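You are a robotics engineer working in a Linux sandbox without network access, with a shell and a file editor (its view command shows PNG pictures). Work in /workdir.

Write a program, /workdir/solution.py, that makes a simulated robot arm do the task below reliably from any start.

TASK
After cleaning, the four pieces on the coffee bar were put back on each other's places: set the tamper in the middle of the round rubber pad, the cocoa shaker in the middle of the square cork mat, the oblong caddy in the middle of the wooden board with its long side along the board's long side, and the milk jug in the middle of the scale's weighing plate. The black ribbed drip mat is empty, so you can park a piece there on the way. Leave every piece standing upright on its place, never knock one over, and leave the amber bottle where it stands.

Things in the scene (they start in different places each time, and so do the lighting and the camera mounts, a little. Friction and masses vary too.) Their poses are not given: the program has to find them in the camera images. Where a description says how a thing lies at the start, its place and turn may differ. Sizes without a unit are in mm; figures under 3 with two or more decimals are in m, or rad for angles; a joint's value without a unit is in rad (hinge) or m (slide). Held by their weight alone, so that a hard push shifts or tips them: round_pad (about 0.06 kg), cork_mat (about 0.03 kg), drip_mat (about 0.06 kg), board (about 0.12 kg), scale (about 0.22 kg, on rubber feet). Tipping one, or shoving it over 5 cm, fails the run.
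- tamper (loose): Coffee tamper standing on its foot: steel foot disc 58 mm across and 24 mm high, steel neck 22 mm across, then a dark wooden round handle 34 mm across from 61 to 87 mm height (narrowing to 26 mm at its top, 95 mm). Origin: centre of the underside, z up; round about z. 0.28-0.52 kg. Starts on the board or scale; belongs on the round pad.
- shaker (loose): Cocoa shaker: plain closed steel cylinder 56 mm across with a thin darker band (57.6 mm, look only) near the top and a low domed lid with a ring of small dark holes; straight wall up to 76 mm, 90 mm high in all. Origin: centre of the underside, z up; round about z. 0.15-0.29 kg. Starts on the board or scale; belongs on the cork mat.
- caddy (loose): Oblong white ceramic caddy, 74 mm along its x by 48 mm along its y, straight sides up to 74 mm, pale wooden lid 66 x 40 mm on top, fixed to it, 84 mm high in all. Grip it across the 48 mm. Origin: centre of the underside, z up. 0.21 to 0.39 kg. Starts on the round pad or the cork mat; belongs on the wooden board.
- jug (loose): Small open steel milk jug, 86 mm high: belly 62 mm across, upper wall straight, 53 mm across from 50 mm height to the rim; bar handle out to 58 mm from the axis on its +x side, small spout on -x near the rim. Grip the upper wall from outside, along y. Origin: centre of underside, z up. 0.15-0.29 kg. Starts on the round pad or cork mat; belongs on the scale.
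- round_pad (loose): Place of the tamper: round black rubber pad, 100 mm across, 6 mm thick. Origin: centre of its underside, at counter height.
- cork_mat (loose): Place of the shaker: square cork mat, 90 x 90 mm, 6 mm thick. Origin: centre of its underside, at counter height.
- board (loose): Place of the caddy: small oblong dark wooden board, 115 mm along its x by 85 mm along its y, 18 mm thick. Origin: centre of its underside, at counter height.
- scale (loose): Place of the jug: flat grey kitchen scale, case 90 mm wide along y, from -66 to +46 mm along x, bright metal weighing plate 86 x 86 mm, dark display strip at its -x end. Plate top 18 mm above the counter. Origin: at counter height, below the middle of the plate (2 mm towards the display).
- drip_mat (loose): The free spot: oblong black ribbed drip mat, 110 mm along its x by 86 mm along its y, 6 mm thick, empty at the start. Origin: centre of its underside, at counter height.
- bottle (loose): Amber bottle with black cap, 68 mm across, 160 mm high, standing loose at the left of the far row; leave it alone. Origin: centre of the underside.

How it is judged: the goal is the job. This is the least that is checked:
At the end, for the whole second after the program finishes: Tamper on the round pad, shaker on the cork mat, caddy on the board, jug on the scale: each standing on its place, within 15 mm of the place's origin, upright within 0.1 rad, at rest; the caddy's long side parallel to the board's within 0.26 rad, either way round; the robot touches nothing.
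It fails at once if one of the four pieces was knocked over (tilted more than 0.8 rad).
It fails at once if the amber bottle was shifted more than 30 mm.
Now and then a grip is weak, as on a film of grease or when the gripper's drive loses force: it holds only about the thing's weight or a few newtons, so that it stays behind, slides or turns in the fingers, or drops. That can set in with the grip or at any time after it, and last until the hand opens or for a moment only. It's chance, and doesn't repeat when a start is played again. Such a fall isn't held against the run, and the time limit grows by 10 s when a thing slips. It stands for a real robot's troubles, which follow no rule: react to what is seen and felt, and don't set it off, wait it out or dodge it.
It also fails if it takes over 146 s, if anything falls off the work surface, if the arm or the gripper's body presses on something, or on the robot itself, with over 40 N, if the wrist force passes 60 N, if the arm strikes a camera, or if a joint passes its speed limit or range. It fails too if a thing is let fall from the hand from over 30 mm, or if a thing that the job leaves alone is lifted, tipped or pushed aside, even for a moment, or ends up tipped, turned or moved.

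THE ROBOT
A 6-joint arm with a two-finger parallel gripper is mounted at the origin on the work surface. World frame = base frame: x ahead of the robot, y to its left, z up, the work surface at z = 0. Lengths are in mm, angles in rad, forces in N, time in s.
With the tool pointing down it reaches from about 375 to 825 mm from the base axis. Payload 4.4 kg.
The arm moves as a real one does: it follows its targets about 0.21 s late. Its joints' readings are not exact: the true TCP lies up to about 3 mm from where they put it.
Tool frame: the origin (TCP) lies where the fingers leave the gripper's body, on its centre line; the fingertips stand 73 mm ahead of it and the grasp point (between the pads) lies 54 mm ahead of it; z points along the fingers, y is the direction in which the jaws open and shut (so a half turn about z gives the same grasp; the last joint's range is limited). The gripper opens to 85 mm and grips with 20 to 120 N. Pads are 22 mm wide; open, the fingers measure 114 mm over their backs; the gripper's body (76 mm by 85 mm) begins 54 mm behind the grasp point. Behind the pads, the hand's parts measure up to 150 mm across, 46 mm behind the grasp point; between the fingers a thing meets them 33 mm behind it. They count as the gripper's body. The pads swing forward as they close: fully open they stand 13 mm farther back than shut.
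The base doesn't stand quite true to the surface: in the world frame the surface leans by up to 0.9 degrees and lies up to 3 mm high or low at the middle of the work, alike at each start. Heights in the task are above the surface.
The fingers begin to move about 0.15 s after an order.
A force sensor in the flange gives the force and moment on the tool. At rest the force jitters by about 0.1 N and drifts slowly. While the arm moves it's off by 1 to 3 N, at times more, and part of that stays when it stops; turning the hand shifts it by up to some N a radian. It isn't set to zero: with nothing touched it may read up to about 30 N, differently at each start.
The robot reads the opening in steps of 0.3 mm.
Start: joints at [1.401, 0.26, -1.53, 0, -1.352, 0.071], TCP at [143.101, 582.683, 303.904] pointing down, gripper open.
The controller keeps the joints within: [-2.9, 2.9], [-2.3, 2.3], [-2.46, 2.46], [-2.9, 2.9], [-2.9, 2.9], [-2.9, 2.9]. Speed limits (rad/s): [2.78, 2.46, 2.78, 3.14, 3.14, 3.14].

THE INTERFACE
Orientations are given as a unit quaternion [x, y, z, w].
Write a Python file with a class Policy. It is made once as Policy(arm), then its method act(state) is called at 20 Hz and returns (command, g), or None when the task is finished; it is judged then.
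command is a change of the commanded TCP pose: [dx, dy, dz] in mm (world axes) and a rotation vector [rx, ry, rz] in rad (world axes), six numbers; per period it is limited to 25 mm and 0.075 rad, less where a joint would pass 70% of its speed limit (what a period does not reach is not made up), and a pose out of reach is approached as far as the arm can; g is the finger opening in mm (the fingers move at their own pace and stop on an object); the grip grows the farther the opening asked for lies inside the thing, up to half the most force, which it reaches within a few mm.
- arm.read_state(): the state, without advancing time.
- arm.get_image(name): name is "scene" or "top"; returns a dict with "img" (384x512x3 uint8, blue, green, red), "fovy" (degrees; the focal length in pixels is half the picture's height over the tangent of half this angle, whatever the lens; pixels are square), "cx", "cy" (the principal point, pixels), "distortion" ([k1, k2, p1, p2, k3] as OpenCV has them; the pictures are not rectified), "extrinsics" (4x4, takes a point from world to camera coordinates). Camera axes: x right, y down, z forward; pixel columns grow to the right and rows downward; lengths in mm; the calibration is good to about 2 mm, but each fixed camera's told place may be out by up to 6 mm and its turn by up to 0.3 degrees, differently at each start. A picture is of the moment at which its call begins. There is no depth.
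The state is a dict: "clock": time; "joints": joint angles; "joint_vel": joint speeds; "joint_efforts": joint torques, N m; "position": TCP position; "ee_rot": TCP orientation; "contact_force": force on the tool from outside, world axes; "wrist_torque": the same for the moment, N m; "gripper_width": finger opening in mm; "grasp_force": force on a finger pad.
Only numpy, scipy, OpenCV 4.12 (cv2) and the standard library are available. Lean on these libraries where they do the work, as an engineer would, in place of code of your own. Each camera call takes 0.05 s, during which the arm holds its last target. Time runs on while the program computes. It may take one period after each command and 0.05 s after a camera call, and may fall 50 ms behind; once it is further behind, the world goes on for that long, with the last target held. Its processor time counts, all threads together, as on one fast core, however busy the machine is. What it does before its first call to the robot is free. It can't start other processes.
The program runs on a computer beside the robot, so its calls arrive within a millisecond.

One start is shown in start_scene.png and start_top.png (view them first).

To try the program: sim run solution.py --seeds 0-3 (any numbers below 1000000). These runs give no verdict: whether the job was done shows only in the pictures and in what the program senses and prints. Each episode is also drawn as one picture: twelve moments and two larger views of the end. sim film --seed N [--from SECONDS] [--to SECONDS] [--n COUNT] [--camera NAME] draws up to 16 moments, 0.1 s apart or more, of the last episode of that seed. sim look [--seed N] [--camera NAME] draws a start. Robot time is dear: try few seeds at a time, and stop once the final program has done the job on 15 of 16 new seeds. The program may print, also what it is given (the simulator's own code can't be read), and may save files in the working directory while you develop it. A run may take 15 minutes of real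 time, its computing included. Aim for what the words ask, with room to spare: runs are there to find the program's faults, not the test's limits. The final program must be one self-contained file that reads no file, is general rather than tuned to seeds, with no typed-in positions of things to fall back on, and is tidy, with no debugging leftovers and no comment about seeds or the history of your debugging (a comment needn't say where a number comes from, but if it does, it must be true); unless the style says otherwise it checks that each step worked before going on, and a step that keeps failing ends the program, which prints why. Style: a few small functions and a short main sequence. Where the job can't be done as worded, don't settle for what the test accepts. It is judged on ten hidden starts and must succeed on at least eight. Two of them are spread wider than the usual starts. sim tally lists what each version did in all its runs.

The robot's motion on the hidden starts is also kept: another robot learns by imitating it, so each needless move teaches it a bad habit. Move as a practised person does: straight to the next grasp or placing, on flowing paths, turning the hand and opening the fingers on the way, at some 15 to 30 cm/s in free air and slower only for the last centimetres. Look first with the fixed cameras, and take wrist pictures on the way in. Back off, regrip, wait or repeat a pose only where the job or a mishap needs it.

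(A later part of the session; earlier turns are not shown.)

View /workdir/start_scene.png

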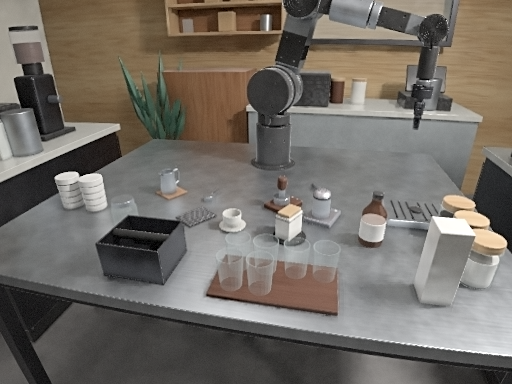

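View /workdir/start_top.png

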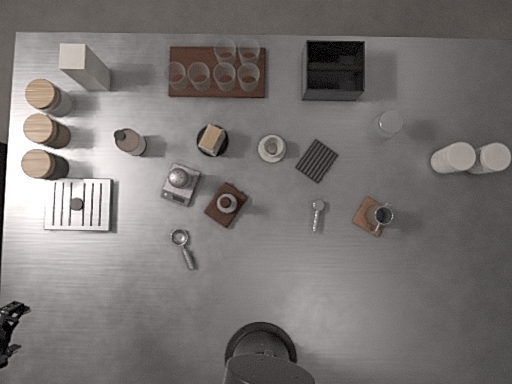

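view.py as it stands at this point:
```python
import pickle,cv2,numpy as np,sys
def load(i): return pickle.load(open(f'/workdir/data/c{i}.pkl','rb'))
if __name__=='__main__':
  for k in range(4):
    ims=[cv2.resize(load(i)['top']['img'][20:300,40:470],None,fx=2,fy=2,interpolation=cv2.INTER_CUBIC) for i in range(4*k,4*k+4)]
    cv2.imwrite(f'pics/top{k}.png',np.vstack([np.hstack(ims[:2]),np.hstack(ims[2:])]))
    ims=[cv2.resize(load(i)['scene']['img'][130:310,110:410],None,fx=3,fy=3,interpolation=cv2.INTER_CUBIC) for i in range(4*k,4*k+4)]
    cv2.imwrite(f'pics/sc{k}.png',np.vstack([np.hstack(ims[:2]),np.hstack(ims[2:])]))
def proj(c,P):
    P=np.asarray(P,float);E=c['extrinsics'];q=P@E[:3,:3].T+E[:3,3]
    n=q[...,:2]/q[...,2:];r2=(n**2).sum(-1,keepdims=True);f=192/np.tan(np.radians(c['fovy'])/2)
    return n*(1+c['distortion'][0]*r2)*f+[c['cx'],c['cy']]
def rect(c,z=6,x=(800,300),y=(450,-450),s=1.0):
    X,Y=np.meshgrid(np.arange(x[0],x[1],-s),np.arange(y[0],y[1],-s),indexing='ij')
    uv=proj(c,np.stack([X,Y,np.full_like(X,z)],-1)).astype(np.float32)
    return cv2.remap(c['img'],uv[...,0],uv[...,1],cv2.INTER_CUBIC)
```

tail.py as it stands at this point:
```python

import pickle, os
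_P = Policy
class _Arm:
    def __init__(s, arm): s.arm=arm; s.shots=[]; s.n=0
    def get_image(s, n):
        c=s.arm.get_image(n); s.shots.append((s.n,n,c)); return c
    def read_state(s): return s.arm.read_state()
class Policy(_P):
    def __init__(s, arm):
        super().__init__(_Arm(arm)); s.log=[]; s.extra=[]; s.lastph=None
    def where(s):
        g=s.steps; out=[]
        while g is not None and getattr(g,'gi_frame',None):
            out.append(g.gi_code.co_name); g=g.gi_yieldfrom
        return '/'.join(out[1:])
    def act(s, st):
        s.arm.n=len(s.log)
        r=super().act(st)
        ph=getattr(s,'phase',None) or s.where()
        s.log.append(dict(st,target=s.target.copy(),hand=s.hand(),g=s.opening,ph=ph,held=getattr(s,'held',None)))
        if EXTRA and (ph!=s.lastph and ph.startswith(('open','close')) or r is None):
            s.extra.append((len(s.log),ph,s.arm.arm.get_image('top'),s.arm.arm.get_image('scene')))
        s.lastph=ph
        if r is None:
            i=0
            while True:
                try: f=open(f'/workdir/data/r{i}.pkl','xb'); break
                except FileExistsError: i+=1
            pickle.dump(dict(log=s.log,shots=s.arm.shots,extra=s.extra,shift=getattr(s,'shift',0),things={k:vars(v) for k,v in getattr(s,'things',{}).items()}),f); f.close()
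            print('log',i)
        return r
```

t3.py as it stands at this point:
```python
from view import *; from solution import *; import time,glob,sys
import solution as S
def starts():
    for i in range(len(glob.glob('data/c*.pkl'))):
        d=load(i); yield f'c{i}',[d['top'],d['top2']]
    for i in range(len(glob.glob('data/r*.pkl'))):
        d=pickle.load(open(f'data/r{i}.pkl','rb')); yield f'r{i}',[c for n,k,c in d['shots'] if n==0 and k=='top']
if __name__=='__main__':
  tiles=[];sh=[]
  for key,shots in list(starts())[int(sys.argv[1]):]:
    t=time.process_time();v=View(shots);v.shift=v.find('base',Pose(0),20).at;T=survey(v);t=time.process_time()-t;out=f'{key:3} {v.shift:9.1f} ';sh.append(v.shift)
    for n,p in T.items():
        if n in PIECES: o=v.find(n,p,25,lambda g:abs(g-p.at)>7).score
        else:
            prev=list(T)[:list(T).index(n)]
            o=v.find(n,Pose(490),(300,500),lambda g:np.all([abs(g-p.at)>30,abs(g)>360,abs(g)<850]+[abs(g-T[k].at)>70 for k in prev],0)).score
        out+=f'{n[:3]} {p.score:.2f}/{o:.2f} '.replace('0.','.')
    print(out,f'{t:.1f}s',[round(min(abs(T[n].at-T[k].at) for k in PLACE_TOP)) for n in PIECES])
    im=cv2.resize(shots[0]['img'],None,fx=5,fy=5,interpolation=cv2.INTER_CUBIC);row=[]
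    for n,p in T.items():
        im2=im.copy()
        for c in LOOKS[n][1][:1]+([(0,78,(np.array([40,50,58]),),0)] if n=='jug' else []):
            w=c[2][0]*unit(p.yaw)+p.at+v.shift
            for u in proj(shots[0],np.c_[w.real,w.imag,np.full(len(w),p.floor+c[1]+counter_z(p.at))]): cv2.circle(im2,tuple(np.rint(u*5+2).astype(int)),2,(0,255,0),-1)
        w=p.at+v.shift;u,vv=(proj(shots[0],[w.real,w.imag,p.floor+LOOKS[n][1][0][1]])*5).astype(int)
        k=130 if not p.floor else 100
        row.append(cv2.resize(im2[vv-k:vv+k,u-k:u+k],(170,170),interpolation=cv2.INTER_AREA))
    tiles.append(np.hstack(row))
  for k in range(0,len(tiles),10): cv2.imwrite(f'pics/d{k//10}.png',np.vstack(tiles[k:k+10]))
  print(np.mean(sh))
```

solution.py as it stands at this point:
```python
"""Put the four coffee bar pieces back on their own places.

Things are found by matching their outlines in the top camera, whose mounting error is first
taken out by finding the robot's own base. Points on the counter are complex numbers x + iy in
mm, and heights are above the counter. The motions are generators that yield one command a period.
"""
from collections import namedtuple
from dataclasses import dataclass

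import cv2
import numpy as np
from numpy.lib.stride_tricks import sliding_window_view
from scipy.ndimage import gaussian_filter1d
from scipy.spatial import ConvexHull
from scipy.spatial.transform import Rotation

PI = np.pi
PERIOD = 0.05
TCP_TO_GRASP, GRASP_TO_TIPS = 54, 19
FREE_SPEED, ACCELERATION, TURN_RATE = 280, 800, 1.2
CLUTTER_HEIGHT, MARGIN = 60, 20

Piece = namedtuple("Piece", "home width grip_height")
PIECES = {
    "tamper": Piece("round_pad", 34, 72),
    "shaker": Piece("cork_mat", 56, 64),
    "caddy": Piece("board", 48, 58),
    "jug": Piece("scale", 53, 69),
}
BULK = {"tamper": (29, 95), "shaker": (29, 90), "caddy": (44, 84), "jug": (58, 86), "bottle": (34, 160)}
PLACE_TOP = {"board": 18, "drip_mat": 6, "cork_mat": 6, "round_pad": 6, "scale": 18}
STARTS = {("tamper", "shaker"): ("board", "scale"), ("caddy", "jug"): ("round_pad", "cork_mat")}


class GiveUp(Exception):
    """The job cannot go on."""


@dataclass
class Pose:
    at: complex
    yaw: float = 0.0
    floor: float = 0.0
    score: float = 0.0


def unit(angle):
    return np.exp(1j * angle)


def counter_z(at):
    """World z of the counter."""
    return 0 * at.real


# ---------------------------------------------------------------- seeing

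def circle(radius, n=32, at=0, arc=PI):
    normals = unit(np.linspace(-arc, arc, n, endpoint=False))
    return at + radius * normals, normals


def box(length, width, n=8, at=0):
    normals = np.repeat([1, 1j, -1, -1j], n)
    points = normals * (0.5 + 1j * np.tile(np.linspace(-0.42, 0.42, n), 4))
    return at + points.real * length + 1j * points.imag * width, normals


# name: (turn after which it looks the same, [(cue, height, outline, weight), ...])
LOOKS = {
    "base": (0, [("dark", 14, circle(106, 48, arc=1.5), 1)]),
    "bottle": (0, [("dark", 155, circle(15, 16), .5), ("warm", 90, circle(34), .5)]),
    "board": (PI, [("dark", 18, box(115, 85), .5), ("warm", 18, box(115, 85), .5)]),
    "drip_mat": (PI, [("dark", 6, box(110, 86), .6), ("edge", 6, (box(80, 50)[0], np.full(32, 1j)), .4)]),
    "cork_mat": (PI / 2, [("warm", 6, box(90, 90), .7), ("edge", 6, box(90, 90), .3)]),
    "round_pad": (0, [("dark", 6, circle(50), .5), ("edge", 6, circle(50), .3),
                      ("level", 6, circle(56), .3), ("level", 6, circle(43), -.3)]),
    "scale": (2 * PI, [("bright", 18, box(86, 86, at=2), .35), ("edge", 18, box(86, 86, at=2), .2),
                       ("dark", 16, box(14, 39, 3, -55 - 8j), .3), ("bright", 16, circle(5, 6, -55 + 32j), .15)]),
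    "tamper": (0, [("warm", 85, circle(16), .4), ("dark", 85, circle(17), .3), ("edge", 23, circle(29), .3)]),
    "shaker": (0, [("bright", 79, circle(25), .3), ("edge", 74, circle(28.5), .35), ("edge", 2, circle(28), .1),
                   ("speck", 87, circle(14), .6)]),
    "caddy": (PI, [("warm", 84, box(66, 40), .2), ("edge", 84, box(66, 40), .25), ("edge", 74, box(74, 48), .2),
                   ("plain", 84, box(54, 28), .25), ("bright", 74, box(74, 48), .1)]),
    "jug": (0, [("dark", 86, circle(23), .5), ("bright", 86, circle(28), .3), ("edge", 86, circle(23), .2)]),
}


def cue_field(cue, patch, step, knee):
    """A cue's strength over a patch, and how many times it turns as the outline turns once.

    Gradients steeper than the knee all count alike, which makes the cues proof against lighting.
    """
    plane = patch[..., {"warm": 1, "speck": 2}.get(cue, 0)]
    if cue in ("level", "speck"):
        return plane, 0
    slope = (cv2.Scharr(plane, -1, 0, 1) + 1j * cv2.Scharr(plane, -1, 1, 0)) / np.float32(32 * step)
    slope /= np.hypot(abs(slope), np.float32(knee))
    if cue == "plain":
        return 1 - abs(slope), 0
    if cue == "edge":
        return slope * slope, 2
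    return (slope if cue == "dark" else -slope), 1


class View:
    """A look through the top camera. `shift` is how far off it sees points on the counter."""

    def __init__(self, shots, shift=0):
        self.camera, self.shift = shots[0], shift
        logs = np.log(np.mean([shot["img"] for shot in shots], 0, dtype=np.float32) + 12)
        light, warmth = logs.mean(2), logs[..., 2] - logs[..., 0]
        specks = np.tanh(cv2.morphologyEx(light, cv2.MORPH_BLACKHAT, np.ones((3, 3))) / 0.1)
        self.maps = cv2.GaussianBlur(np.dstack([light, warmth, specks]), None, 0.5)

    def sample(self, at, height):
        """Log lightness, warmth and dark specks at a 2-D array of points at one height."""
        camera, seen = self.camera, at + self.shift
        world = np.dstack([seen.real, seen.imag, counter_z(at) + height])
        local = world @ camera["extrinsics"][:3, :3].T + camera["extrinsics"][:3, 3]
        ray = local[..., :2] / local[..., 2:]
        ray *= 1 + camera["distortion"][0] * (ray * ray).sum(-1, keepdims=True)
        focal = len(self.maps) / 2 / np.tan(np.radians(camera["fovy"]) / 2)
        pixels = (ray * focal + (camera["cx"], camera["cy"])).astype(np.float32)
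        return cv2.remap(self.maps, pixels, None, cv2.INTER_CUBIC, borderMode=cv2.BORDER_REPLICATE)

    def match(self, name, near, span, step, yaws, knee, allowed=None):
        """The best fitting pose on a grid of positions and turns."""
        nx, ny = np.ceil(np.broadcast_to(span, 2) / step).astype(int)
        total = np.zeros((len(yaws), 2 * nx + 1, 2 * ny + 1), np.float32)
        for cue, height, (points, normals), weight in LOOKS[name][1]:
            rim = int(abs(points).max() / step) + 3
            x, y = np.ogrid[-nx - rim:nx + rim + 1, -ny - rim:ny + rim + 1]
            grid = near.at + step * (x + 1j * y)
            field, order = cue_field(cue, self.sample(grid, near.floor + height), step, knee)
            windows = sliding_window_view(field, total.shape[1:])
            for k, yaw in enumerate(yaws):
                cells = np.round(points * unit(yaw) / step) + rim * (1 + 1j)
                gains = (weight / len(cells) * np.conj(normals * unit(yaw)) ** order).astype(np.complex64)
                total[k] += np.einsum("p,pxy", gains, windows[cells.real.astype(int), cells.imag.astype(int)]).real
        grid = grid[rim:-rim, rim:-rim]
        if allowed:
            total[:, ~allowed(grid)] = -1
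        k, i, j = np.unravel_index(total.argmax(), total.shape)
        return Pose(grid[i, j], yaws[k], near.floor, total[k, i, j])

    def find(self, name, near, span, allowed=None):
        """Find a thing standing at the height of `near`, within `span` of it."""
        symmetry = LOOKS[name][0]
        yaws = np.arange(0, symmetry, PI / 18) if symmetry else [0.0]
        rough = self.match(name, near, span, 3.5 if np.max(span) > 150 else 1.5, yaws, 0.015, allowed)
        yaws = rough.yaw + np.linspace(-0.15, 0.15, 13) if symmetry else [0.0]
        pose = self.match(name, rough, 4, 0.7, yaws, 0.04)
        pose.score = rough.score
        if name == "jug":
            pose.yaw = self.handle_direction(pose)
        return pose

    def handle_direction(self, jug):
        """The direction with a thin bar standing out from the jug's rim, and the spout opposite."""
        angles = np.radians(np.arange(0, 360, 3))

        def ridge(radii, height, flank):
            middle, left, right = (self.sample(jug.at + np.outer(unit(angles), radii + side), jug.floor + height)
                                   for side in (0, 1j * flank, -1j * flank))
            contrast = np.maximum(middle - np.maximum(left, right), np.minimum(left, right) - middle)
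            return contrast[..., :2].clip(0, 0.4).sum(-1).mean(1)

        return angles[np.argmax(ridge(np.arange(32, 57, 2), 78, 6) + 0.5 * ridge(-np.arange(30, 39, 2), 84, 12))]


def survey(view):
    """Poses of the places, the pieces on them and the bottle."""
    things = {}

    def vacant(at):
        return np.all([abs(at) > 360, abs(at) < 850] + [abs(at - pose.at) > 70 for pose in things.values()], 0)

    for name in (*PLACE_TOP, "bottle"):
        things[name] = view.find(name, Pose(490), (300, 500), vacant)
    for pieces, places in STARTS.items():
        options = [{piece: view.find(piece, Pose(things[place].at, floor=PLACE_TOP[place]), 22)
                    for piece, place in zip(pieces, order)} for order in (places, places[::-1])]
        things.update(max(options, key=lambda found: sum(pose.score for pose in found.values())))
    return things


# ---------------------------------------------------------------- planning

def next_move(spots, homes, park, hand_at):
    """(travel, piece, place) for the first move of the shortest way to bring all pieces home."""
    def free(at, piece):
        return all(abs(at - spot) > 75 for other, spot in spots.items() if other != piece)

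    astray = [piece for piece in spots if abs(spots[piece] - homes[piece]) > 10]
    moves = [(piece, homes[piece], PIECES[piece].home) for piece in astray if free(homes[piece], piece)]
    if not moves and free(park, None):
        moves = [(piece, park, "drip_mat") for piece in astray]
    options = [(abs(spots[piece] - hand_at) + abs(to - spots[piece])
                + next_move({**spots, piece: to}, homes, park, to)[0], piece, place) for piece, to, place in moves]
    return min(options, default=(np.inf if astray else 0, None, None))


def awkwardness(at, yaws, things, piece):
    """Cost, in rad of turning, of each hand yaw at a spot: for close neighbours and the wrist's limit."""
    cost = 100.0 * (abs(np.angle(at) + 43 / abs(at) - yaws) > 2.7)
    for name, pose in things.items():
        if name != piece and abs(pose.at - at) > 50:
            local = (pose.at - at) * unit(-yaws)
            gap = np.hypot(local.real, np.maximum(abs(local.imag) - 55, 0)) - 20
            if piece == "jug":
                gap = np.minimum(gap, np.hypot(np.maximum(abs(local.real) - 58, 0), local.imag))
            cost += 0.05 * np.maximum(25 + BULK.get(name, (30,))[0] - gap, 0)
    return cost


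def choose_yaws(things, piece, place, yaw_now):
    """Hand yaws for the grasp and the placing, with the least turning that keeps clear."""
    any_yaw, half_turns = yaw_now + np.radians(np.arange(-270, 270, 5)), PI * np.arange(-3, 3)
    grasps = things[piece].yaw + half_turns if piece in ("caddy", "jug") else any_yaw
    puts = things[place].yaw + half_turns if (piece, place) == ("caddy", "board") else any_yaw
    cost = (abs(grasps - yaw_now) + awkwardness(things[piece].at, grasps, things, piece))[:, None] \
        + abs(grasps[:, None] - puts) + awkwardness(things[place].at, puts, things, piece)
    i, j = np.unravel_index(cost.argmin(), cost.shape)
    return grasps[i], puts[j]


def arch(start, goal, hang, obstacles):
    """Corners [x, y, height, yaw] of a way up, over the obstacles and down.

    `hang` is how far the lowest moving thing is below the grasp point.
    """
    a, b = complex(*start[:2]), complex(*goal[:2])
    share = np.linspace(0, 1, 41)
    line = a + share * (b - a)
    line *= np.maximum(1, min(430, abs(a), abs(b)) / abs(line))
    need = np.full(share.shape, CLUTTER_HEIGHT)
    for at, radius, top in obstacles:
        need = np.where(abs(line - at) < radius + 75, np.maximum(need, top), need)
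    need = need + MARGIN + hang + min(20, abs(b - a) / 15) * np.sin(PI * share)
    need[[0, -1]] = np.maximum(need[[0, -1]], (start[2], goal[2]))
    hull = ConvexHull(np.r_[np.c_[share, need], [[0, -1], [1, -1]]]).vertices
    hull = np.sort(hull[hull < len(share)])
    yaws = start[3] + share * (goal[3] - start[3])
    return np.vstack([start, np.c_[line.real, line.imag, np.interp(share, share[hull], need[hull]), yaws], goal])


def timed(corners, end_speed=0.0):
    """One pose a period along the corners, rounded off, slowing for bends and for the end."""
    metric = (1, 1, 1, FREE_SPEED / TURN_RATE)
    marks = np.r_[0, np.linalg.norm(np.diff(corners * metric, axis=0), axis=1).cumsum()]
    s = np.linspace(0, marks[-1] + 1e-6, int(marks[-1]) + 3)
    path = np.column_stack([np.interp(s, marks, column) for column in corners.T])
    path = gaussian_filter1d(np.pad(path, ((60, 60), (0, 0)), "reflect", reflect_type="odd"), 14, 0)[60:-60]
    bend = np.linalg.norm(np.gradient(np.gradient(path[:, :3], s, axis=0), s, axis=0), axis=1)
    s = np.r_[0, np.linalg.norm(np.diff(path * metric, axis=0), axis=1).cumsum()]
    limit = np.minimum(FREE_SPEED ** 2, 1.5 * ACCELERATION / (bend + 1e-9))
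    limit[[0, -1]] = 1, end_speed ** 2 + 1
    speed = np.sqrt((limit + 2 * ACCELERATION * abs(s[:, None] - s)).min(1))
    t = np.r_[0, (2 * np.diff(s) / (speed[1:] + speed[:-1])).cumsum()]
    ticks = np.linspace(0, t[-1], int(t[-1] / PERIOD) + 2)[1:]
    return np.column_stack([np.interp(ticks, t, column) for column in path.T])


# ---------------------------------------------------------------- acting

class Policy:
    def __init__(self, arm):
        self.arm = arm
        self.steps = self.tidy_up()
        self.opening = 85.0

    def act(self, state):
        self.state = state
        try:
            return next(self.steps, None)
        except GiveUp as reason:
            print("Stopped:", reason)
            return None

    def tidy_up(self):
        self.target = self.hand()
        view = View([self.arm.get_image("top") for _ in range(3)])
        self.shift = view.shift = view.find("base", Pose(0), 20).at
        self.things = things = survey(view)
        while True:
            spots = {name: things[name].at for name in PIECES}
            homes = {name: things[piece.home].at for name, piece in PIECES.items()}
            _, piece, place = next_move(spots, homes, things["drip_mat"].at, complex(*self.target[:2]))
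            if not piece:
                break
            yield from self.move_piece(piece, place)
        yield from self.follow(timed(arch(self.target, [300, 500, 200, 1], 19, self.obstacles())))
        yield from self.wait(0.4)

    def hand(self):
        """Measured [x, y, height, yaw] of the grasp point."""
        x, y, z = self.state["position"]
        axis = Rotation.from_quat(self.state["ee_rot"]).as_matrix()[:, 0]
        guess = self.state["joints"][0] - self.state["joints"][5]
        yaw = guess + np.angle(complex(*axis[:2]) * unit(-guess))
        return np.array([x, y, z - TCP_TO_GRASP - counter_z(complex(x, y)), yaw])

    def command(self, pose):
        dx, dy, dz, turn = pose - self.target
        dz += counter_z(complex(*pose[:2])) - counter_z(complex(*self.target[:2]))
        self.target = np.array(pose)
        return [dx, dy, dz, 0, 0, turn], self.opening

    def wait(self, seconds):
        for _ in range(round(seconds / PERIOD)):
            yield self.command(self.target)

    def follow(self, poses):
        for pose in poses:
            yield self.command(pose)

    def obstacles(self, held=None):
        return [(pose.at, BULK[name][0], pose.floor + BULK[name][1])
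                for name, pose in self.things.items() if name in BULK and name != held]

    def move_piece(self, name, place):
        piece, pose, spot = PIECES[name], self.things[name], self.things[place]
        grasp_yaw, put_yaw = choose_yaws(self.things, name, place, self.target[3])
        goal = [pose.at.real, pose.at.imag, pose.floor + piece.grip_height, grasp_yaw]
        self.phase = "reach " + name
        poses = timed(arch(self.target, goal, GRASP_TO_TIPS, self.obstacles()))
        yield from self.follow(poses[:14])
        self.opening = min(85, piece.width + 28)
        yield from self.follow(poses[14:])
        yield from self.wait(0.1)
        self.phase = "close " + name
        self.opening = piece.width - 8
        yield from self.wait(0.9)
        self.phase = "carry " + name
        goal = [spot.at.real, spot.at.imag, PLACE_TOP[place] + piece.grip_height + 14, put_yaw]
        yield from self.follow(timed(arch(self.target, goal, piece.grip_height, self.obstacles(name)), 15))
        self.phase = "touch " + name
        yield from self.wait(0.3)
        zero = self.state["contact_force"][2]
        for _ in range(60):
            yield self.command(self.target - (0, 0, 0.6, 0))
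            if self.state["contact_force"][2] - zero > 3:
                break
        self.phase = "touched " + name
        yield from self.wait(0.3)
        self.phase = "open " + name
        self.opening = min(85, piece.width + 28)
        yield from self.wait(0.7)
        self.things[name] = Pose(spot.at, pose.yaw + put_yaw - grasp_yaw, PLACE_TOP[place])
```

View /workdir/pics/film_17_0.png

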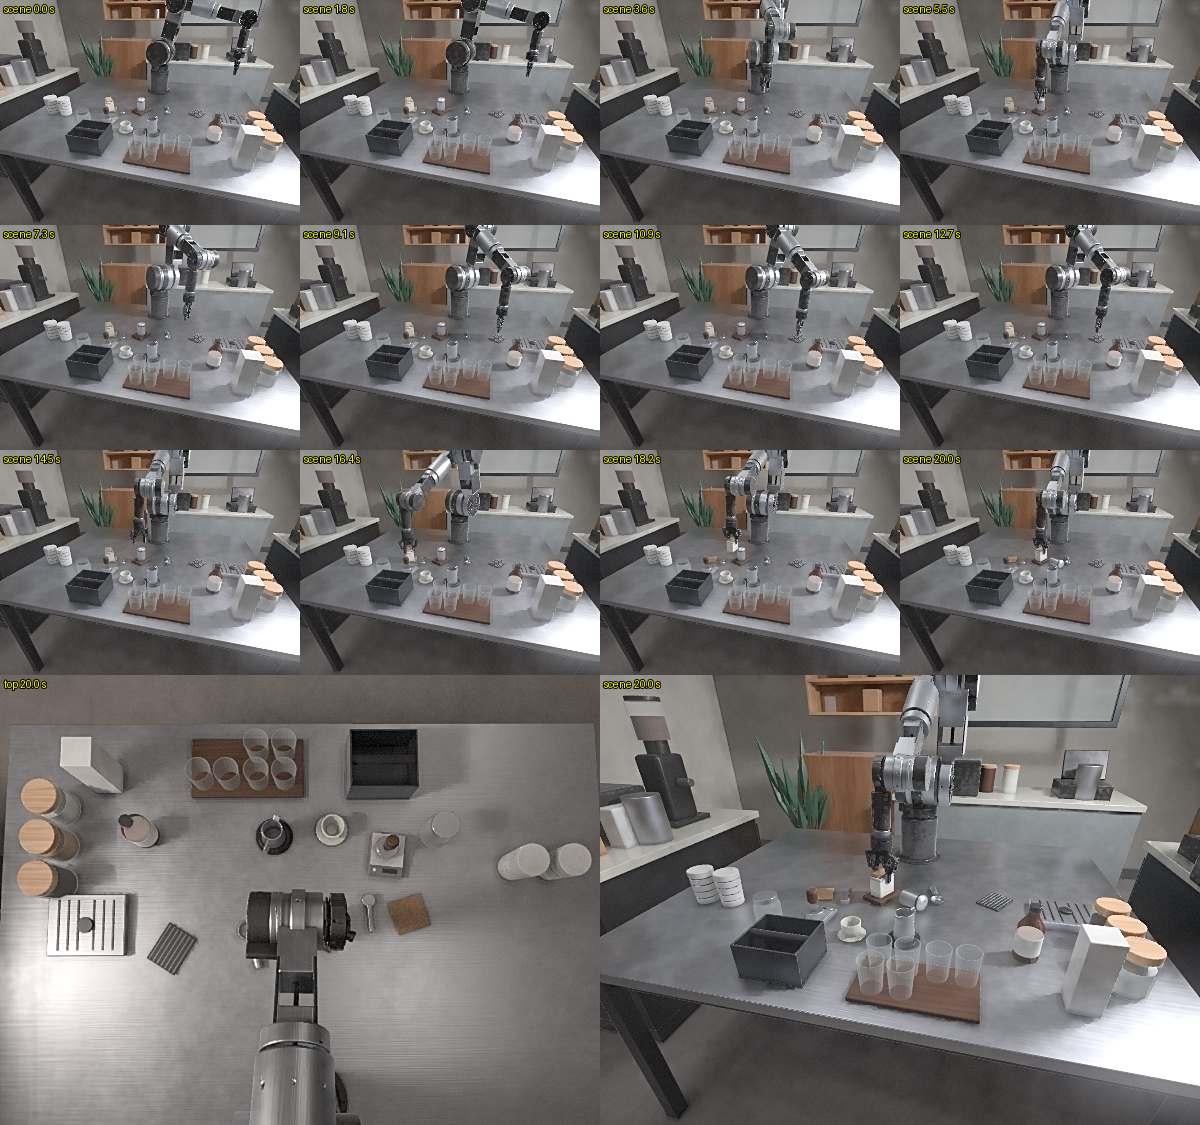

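```bash
cd /workdir; cat > tail.py <<'E'

import pickle, os
_P = Policy
class _Arm:
    def __init__(s, arm, f): s.arm=arm; s.n=0; s.f=f
    def get_image(s, n):
        c=s.arm.get_image(n); pickle.dump(('shots',(s.n,n,c)),s.f); return c
    def read_state(s): return s.arm.read_state()
class Policy(_P):
    def __init__(s, arm):
        i=0
        while True:
            try: s.f=open(f'/workdir/data/r{i}.pkl','xb'); break
            except FileExistsError: i+=1
        print('log',i)
        super().__init__(_Arm(arm,s.f)); s.lastph=None
    def where(s):
        g=s.steps; out=[]
        while g is not None and getattr(g,'gi_frame',None):
            out.append(g.gi_code.co_name); nm=g.gi_frame.f_locals.get('name')
            if len(out)==2 and nm: out[-1]=nm
            g=g.gi_yieldfrom
        return '/'.join(out[1:])
    def act(s, st):
        r=super().act(st)
        s.arm.n+=1
        ph=getattr(s,'phase',None) or s.where()
        pickle.dump(('log',dict(st,target=s.target.copy(),hand=s.hand(),g=s.opening,ph=ph)),s.f)
        if ph!=s.lastph or r is None:
            pickle.dump(('things',(s.arm.n,getattr(s,'shift',0),{k:dict(vars(v)) for k,v in getattr(s,'things',{}).items()})),s.f)
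        if EXTRA and (ph!=s.lastph and ph.startswith(('open','close')) or r is None):
            pickle.dump(('extra',(s.arm.n,ph,s.arm.arm.get_image('top'),s.arm.arm.get_image('scene'))),s.f)
        s.lastph=ph; s.f.flush()
        return r
E
cat >> view.py <<'E'
def run(i):
    d=dict(log=[],shots=[],extra=[],things=[]);f=open(f'/workdir/data/r{i}.pkl','rb')
    while True:
        try: k,v=pickle.load(f)
        except Exception: return d
        d[k].append(v)
E
sed -i "s/d=pickle.load(open(f'data\/r{i}.pkl','rb'))/d=run(i)/" t3.py
cat > show.py <<'E'
from view import *
L=run(sys.argv[1])['log'];a,b=float(sys.argv[2]),float(sys.argv[3]);k=int(sys.argv[4]) if len(sys.argv)>4 else 1
np.set_printoptions(precision=1,suppress=True,floatmode='fixed')
for l in L[::k]:
    if a<=l['clock']<=b: print(f"{l['clock']:.2f} {l['ph'][-26:]} T{l['target'][:3]} H{l['hand'][:3]} g{l['g']:.1f} w{l['gripper_width']:.1f} gf{l['grasp_force']:.1f} F{l['contact_force']} M{l['wrist_torque']*100}")
E
python3 - <<'E'
s=open('solution.py').read()
s=s.replace('''        self.phase = "touch " + name
''','''        if self.state["grasp_force"] < 1:
            raise GiveUp("lost")
        self.phase = "touch " + name
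''')
open('solution.py','w').write(s)
E
(cat solution.py; echo EXTRA=1; cat tail.py) > dev.py; sim run dev.py --seeds 0; python3 show.py 0 4.5 12
```

```text
seed 0: ran (9.11 s, 0.96 s of it while the program computed)
  peaks (forces smoothed over 0.04 s; joint_speed as a share of its limit): {'wrist_N': 54.76, 'joint_speed': 0.23}
  printed:
    log 0
    Stopped: lost
seed 0 drawn, picture: /workdir/pics/film_18_0.png
1 run
4.56 close shaker T[444.7 -52.6  82.0] H[443.6 -51.7  84.7] g48.0 w84.1 gf0.0 F[  4.0   8.0 -12.7] M[ 19.2 -22.5  -7.9]
4.61 close shaker T[444.7 -52.6  82.0] H[444.2 -51.8  84.5] g48.0 w84.1 gf0.0 F[  3.3   7.7 -12.2] M[ 20.2 -21.3  -8.5]
4.66 close shaker T[444.7 -52.6  82.0] H[444.6 -51.9  84.5] g48.0 w84.1 gf0.0 F[  3.5   7.3 -12.1] M[ 19.5 -20.9  -8.0]
4.71 close shaker T[444.7 -52.6  82.0] H[444.9 -52.0  84.5] g48.0 w78.4 gf0.0 F[  3.5   7.5 -11.8] M[ 20.3 -22.0  -8.0]
4.76 close shaker T[444.7 -52.6  82.0] H[445.1 -52.1  84.5] g48.0 w71.8 gf0.0 F[  3.6   7.4 -12.5] M[ 19.3 -22.2  -8.0]
4.81 close shaker T[444.7 -52.6  82.0] H[445.3 -52.2  84.5] g48.0 w64.7 gf0.0 F[  3.3   7.3 -12.3] M[ 19.8 -20.7  -8.8]
4.86 close shaker T[444.7 -52.6  82.0] H[445.3 -52.2  84.5] g48.0 w57.3 gf0.0 F[  3.4   7.4 -12.4] M[ 19.8 -21.5  -7.8]
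4.91 close shaker T[444.7 -52.6  82.0] H[445.5 -52.3  84.7] g48.0 w54.6 gf56.1 F[ 1.3  9.7 43.0] M[76.8 58.1 -7.3]
4.96 close shaker T[444.7 -52.6  82.0] H[445.6 -52.3  84.7] g48.0 w54.6 gf56.0 F[ 1.0 10.0 42.6] M[77.0 55.2 -6.9]
5.01 close shaker T[444.7 -52.6  82.0] H[445.5 -52.3  84.7] g48.0 w54.6 gf56.0 F[ 1.1  9.8 42.6] M[75.9 56.0 -7.5]
5.06 close shaker T[444.7 -52.6  82.0] H[445.4 -52.3  84.5] g48.0 w54.3 gf68.2 F[10.0  8.1 -9.4] M[ 27.6 -86.8  -7.8]
5.11 close shaker T[444.7 -52.6  82.0] H[445.3 -52.3  84.3] g48.0 w54.3 gf67.8 F[ 5.0  7.0 -5.2] M[ 18.8 -48.8  -8.3]
5.16 close shaker T[444.7 -52.6  82.0] H[445.2 -52.3  84.1] g48.0 w55.4 gf24.7 F[  3.8   7.4 -11.7] M[ 21.6 -26.8  -7.6]
5.21 close shaker T[444.7 -52.6  82.0] H[445.2 -52.3  83.9] g48.0 w55.4 gf19.5 F[  4.5   6.9 -10.4] M[ 16.7 -35.6  -8.0]
5.26 close shaker T[444.7 -52.6  82.0] H[445.0 -52.3  83.6] g48.0 w55.4 gf18.9 F[  4.7   6.9 -10.2] M[ 16.8 -35.1  -7.7]
5.31 close shaker T[444.7 -52.6  82.0] H[444.9 -52.2  83.4] g48.0 w55.4 gf18.8 F[  5.0   7.1 -10.9] M[ 17.5 -37.3  -8.0]
5.36 close shaker T[444.7 -52.6  82.0] H[444.8 -52.3  83.1] g48.0 w55.4 gf18.8 F[  4.7   7.5 -10.1] M[ 17.6 -36.7  -7.5]
5.41 carry shaker T[444.7 -52.6  83.0] H[444.6 -52.3  82.9] g48.0 w55.4 gf18.8 F[  4.7   7.7 -10.5] M[ 17.8 -36.4  -8.7]
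5.46 carry shaker T[444.7 -52.6  86.0] H[444.5 -52.2  82.6] g48.0 w55.4 gf18.8 F[  4.6   6.8 -10.4] M[ 17.0 -36.4  -7.8]
5.51 carry shaker T[444.7 -52.6  90.8] H[444.5 -52.2  82.5] g48.0 w55.4 gf18.8 F[  4.8   7.1 -10.4] M[ 16.4 -36.5  -7.6]
5.56 carry shaker T[444.7 -52.6  97.7] H[444.5 -52.2  82.5] g48.0 w55.4 gf18.8 F[  5.0   7.0 -10.7] M[ 17.3 -37.4  -7.7]
5.61 carry shaker T[444.7 -52.6 106.4] H[444.5 -52.3  82.5] g48.0 w55.4 gf18.8 F[  5.0   7.2 -10.7] M[ 17.3 -36.0  -7.3]
5.66 carry shaker T[444.7 -52.5 117.1] H[444.3 -52.3  82.6] g48.0 w55.4 gf18.5 F[  6.0   7.3 -13.9] M[ 18.5 -43.3  -8.4]
5.71 carry shaker T[444.5 -51.6 128.5] H[442.2 -52.2  83.7] g48.0 w55.4 gf17.8 F[  5.6   6.6 -13.9] M[ 18.8 -35.8  -8.9]
5.76 carry shaker T[444.1 -48.4 137.6] H[439.3 -52.1  86.4] g48.0 w55.4 gf16.4 F[  3.7   7.3 -15.2] M[ 20.4 -28.0  -9.0]
5.81 carry shaker T[443.1 -41.7 143.5] H[438.0 -52.1  92.0] g48.0 w55.4 gf13.4 F[  3.8   7.9 -14.9] M[ 20.3 -28.0  -8.3]
5.86 carry shaker T[441.6 -31.7 146.9] H[438.2 -52.1 100.3] g48.0 w55.4 gf8.7 F[  3.2   7.1 -14.0] M[ 22.6 -13.3  -9.1]
5.91 carry shaker T[439.8 -19.5 149.1] H[439.3 -52.1 110.4] g48.0 w53.2 gf1.9 F[  1.2   6.9 -10.4] M[28.9 38.6 -7.2]
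5.96 carry shaker T[437.9  -6.0 151.1] H[440.7 -50.9 120.7] g48.0 w48.3 gf0.0 F[  4.5   6.4 -11.7] M[ 10.1 -24.3  -8.4]
6.01 carry shaker T[435.9   7.5 153.1] H[441.8 -47.3 129.9] g48.0 w48.0 gf0.0 F[  4.3   6.9 -11.6] M[ 10.5 -26.7  -8.2]
6.06 carry shaker T[433.9  21.0 154.9] H[442.1 -40.7 137.5] g48.0 w48.0 gf0.0 F[  4.9   6.4 -11.9] M[ 11.5 -25.9  -8.1]
6.11 carry shaker T[432.0  34.5 156.6] H[441.9 -31.6 143.4] g48.0 w48.0 gf0.0 F[  4.0   6.6 -11.5] M[ 14.0 -23.3  -7.3]
6.16 carry shaker T[430.0  48.0 158.2] H[441.8 -20.5 148.4] g48.0 w48.0 gf0.0 F[  3.0   6.8 -11.9] M[ 15.0 -22.3  -8.2]
6.21 carry shaker T[428.0  61.6 159.6] H[441.5  -8.3 152.5] g48.0 w48.0 gf0.0 F[  3.1   6.0 -11.9] M[ 14.3 -23.4  -7.1]
6.26 carry shaker T[426.0  75.1 160.8] H[440.9   4.6 155.9] g48.0 w48.0 gf0.0 F[  2.9   6.0 -12.0] M[ 16.0 -23.8  -6.2]
6.31 carry shaker T[424.0  88.7 161.8] H[439.9  17.9 158.7] g48.0 w48.0 gf0.0 F[  2.9   6.2 -12.2] M[ 19.4 -23.8  -8.7]
6.36 carry shaker T[422.0 102.3 162.7] H[438.2  31.4 160.6] g48.0 w48.0 gf0.0 F[  3.9   6.5 -12.2] M[ 17.4 -23.0  -7.4]
6.41 carry shaker T[420.0 115.9 163.3] H[436.0  44.8 162.0] g48.0 w48.0 gf0.0 F[  3.6   7.0 -12.5] M[ 16.8 -22.4  -7.6]
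6.46 carry shaker T[418.1 129.5 163.7] H[433.8  58.3 163.1] g48.0 w48.0 gf0.0 F[  3.8   6.8 -12.7] M[ 18.2 -22.1  -7.0]
6.51 carry shaker T[416.1 143.1 163.9] H[431.1  71.7 163.6] g48.0 w48.0 gf0.0 F[  2.1   6.6 -12.7] M[ 18.8 -23.8  -8.3]
6.56 carry shaker T[414.1 156.7 163.8] H[428.0  85.0 163.7] g48.0 w48.0 gf0.0 F[  2.1   5.5 -13.0] M[ 18.5 -22.1  -8.3]
6.61 carry shaker T[412.1 170.3 163.5] H[424.7  98.1 163.6] g48.0 w48.0 gf0.0 F[  3.4   7.1 -12.9] M[ 19.1 -22.9  -7.3]
6.66 carry shaker T[410.1 184.0 163.0] H[421.6 111.3 164.0] g48.0 w48.0 gf0.0 F[  5.3   7.5 -12.5] M[ 19.0 -21.3  -7.2]
6.71 carry shaker T[408.1 197.5 162.3] H[419.1 124.6 164.6] g48.0 w48.0 gf0.0 F[  4.9   7.1 -11.5] M[ 17.5 -21.6  -8.0]
6.76 carry shaker T[406.1 211.1 161.4] H[417.2 138.2 165.5] g48.0 w48.0 gf0.0 F[  3.3   6.7 -12.0] M[ 17.6 -21.0  -6.8]
6.81 carry shaker T[404.1 224.7 160.2] H[415.5 151.8 166.2] g48.0 w48.0 gf0.0 F[  4.4   6.0 -12.4] M[ 17.6 -23.0  -7.6]
6.86 carry shaker T[402.1 238.3 158.9] H[413.6 165.5 166.4] g48.0 w48.0 gf0.0 F[  4.4   6.9 -10.9] M[ 19.6 -22.9  -8.6]
6.91 carry shaker T[400.2 251.8 157.4] H[411.5 178.9 166.2] g48.0 w48.0 gf0.0 F[  2.9   7.9 -11.5] M[ 18.7 -23.1  -7.9]
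6.96 carry shaker T[398.2 265.3 155.8] H[409.1 192.2 165.4] g48.0 w48.0 gf0.0 F[  3.3   6.8 -11.9] M[ 17.3 -22.8  -7.2]
7.01 carry shaker T[396.2 278.8 154.0] H[406.6 205.3 164.3] g48.0 w48.0 gf0.0 F[  3.9   6.6 -11.7] M[ 17.8 -24.7  -8.0]
7.06 carry shaker T[394.2 292.3 152.1] H[404.0 218.4 163.1] g48.0 w48.0 gf0.0 F[  2.9   6.8 -11.5] M[ 17.4 -17.4  -7.8]
7.11 carry shaker T[392.3 305.8 150.2] H[402.0 231.8 161.6] g48.0 w48.0 gf0.0 F[  3.5   7.8 -11.8] M[ 18.2 -22.7  -8.3]
7.16 carry shaker T[390.3 318.9 148.1] H[400.2 245.2 160.2] g48.0 w48.0 gf0.0 F[  4.7   8.6 -10.5] M[ 18.5 -24.7  -7.4]
7.21 carry shaker T[388.7 330.1 145.4] H[398.3 258.6 158.6] g48.0 w48.0 gf0.0 F[  3.4   7.2 -12.1] M[ 18.3 -23.5  -8.0]
7.26 carry shaker T[387.4 338.7 141.0] H[396.4 272.0 156.9] g48.0 w48.0 gf0.0 F[  3.5   8.1 -12.5] M[ 20.2 -23.2  -7.5]
7.31 carry shaker T[386.7 343.5 133.5] H[394.5 285.3 155.1] g48.0 w48.0 gf0.0 F[  4.2   7.7 -12.2] M[ 19.4 -22.7  -8.4]
7.36 carry shaker T[386.5 345.4 123.1] H[392.8 298.3 153.1] g48.0 w48.0 gf0.0 F[  4.1   7.6 -11.6] M[ 21.7 -21.9  -8.2]
7.41 carry shaker T[386.4 345.8 111.8] H[391.4 310.3 150.5] g48.0 w48.0 gf0.0 F[  3.1   8.5 -11.6] M[ 22.4 -23.6  -8.2]
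7.46 carry shaker T[386.4 345.8 102.4] H[390.3 320.9 146.7] g48.0 w48.0 gf0.0 F[  3.4   9.3 -11.2] M[ 25.4 -21.6  -8.2]
7.51 carry shaker T[386.4 345.8  94.9] H[389.7 329.3 141.4] g48.0 w48.0 gf0.0 F[  3.4   8.9 -11.8] M[ 27.0 -23.3  -7.6]
7.56 carry shaker T[386.4 345.8  89.4] H[389.1 335.1 134.2] g48.0 w48.0 gf0.0 F[  4.3   8.7 -11.4] M[ 26.9 -22.5  -7.2]
7.61 carry shaker T[386.4 345.8  85.7] H[388.7 338.8 125.9] g48.0 w48.0 gf0.0 F[  3.2   7.8 -12.6] M[ 22.4 -19.2  -8.4]
7.66 carry shaker T[386.4 345.8  84.0] H[389.0 341.6 118.2] g48.0 w48.0 gf0.0 F[  3.4   7.6 -12.3] M[ 21.8 -22.1  -8.3]
7.71 carry shaker T[386.4 345.8  84.0] H[389.8 343.7 111.1] g48.0 w48.0 gf0.0 F[  3.6   8.5 -12.3] M[ 22.0 -25.0  -8.2]
```

```bash
cd /workdir; python3 show.py 0 3.3 4.6;  python3 show.py 0 7.7 9.2 2; sim film --seed 0 --from 4.4 --to 6.2 --n 6 --camera scene; python3 -c "
from view import *
d=run(0);n,ph,t,s=d['extra'][0];l=d['log'][n];print(l['joints'],l['hand'],l['ee_rot'],d['things'][0])
u,v=proj(s,l['hand'][:3]).astype(int)
im=cv2.resize(s['img'][v-60:v+40,u-50:u+50],None,fx=8,fy=8,interpolation=cv2.INTER_CUBIC)
for dz in (0,54,-19): cv2.circle(im,tuple(((proj(s,l['hand'][:3]+[0,0,dz])-[u-50,v-60])*8+4).astype(int)),3,(0,255,0),-1)
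n,ph,t,s=d['extra'][-1]
cv2.imwrite('pics/a.png',np.hstack([im,cv2.resize(s['img'][v-60:v+40,u-50:u+50],None,fx=8,fy=8,interpolation=cv2.INTER_CUBIC)]))
"
```

View /workdir/pics/a.png

```text
3.31 reach shaker T[420.7  87.5 168.3] H[400.2 156.9 182.2] g84.0 w84.1 gf0.0 F[  4.8   6.8 -12.8] M[ 19.3 -24.2  -7.9]
3.36 reach shaker T[423.3  73.9 166.4] H[405.1 144.0 180.4] g84.0 w84.1 gf0.0 F[  3.4   6.6 -12.9] M[ 19.8 -21.9  -8.2]
3.41 reach shaker T[425.5  60.2 164.4] H[409.5 130.8 178.5] g84.0 w84.1 gf0.0 F[  2.7   7.5 -12.1] M[ 21.3 -21.6  -9.1]
3.46 reach shaker T[427.2  46.5 162.4] H[413.6 117.6 176.8] g84.0 w84.1 gf0.0 F[  3.9   8.6 -11.8] M[ 24.0 -22.3  -8.6]
3.51 reach shaker T[428.5  32.7 160.4] H[417.2 104.2 174.9] g84.0 w84.1 gf0.0 F[  4.8   8.4 -13.4] M[ 21.6 -24.4  -8.6]
3.56 reach shaker T[429.3  18.9 158.4] H[420.3  90.7 173.0] g84.0 w84.1 gf0.0 F[  4.7   6.2 -12.9] M[ 19.7 -24.2  -7.9]
3.61 reach shaker T[429.8   5.1 156.2] H[423.0  77.1 171.1] g84.0 w84.1 gf0.0 F[  3.7   8.3 -14.4] M[ 19.8 -23.6  -7.4]
3.66 reach shaker T[430.4  -8.7 154.1] H[425.3  63.4 169.2] g84.0 w84.1 gf0.0 F[  3.4   7.2 -13.0] M[ 20.5 -23.7  -7.8]
3.71 reach shaker T[432.5 -22.3 151.8] H[427.2  49.7 167.2] g84.0 w84.1 gf0.0 F[  3.9   6.8 -12.3] M[ 21.3 -23.1  -8.1]
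3.76 reach shaker T[436.4 -34.1 149.5] H[428.6  36.0 165.2] g84.0 w84.1 gf0.0 F[  4.6   7.5 -11.3] M[ 20.7 -23.2  -8.3]
3.81 reach shaker T[440.4 -43.4 146.0] H[429.8  22.2 163.2] g84.0 w84.1 gf0.0 F[  4.3   7.4 -13.2] M[ 18.8 -23.1  -8.2]
3.86 reach shaker T[443.1 -49.2 139.7] H[431.0   8.6 161.3] g84.0 w84.1 gf0.0 F[  4.4   7.7 -12.0] M[ 20.1 -23.4  -8.7]
3.91 reach shaker T[444.3 -51.8 130.1] H[431.8  -4.7 158.7] g84.0 w84.1 gf0.0 F[  4.9   7.9 -12.5] M[ 19.6 -23.7  -8.3]
3.96 reach shaker T[444.7 -52.5 118.2] H[432.3 -17.1 154.9] g84.0 w84.1 gf0.0 F[  3.3   7.9 -12.2] M[ 16.9 -19.8  -7.9]
4.01 reach shaker T[444.7 -52.6 107.2] H[433.5 -27.7 150.3] g84.0 w84.1 gf0.0 F[  3.5   7.8 -12.2] M[ 15.0 -20.4  -8.8]
4.06 reach shaker T[444.7 -52.6  98.2] H[435.7 -36.2 145.0] g84.0 w84.1 gf0.0 F[  3.8   6.7 -10.5] M[ 15.3 -21.4  -7.7]
4.11 reach shaker T[444.7 -52.6  91.1] H[438.2 -42.3 138.2] g84.0 w84.1 gf0.0 F[  4.7   6.5 -10.9] M[ 15.1 -24.5  -8.7]
4.16 reach shaker T[444.7 -52.6  86.1] H[440.5 -46.3 130.3] g84.0 w84.1 gf0.0 F[  3.9   5.3 -12.2] M[ 17.3 -22.3  -8.6]
4.21 reach shaker T[444.7 -52.6  83.1] H[442.9 -48.8 122.2] g84.0 w84.1 gf0.0 F[  4.9   6.9 -12.0] M[ 18.2 -23.8  -8.1]
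4.26 reach shaker T[444.7 -52.6  82.0] H[444.9 -50.3 114.2] g84.0 w84.1 gf0.0 F[  4.8   6.2 -11.8] M[ 18.0 -26.5  -7.5]
4.31 reach shaker T[444.7 -52.6  82.0] H[445.6 -51.0 106.3] g84.0 w84.1 gf0.0 F[  4.3   7.3 -13.1] M[ 18.7 -25.0  -7.6]
4.36 reach shaker T[444.7 -52.6  82.0] H[445.3 -51.4  99.0] g84.0 w84.1 gf0.0 F[  3.9   7.3 -13.2] M[ 18.5 -24.0  -7.3]
4.41 close shaker T[444.7 -52.6  82.0] H[444.5 -51.6  93.0] g48.0 w84.1 gf0.0 F[  3.3   8.4 -12.7] M[ 20.5 -23.0  -8.1]
4.56 close shaker T[444.7 -52.6  82.0] H[443.6 -51.7  84.7] g48.0 w84.1 gf0.0 F[  4.0   8.0 -12.7] M[ 19.2 -22.5  -7.9]
7.71 carry shaker T[386.4 345.8  84.0] H[389.8 343.7 111.1] g48.0 w48.0 gf0.0 F[  3.6   8.5 -12.3] M[ 22.0 -25.0  -8.2]
picture: /workdir/pics/part_0_0.png
[-2.04037960e-02  5.31778114e-02 -2.11459748e+00  6.77431003e-05
 -9.75901727e-01 -1.35089972e+00] [443.62880071 -51.74543832  84.72256704   1.33055831] [ 7.86744199e-01  6.17278283e-01 -7.88872054e-04 -6.81623584e-04] (1, np.complex128(7.6+1.5j), {'board': {'at': np.complex128(442.4-51.8j), 'yaw': np.float64(2.6929938779914946), 'floor': 0.0, 'score': np.float32(0.889912)}, 'drip_mat': {'at': np.complex128(386.4+345.8j), 'yaw': np.float64(2.5929938779914945), 'floor': 0.0, 'score': np.float32(0.8378486)}, 'cork_mat': {'at': np.complex128(472.5-277.2j), 'yaw': np.float64(0.2990658503988659), 'floor': 0.0, 'score': np.float32(0.6589109)}, 'round_pad': {'at': np.complex128(680.4+78.4j), 'yaw': 0.0, 'floor': 0.0, 'score': np.float32(0.9314264)}, 'scale': {'at': np.complex128(639.8-220.5j), 'yaw': np.float64(-0.075), 'floor': 0.0, 'score': np.float32(0.6923873)}, 'bottle': {'at': np.complex128(688.1+416.5j), 'yaw': 0.0, 'floor': 0.0, 'score': np.float32(0.6390153)}, 'tamper': {'at': np.complex128(644.3-216.1j), 'yaw': 0.0, 'floor': 18, 'score': np.float32(0.718949)}, 'shaker': {'at': np.complex128(444.7-52.599999999999994j), 'yaw': 0.0, 'floor': 18, 'score': np.float32(0.81719583)}, 'caddy': {'at': np.complex128(474.7-277.8j), 'yaw':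 np.float64(0.6231317007977318), 'floor': 6, 'score': np.float32(0.56153953)}, 'jug': {'at': np.complex128(678.9+77.7j), 'yaw': np.float64(2.722713633111154), 'floor': 6, 'score': np.float32(0.6732275)}})
```

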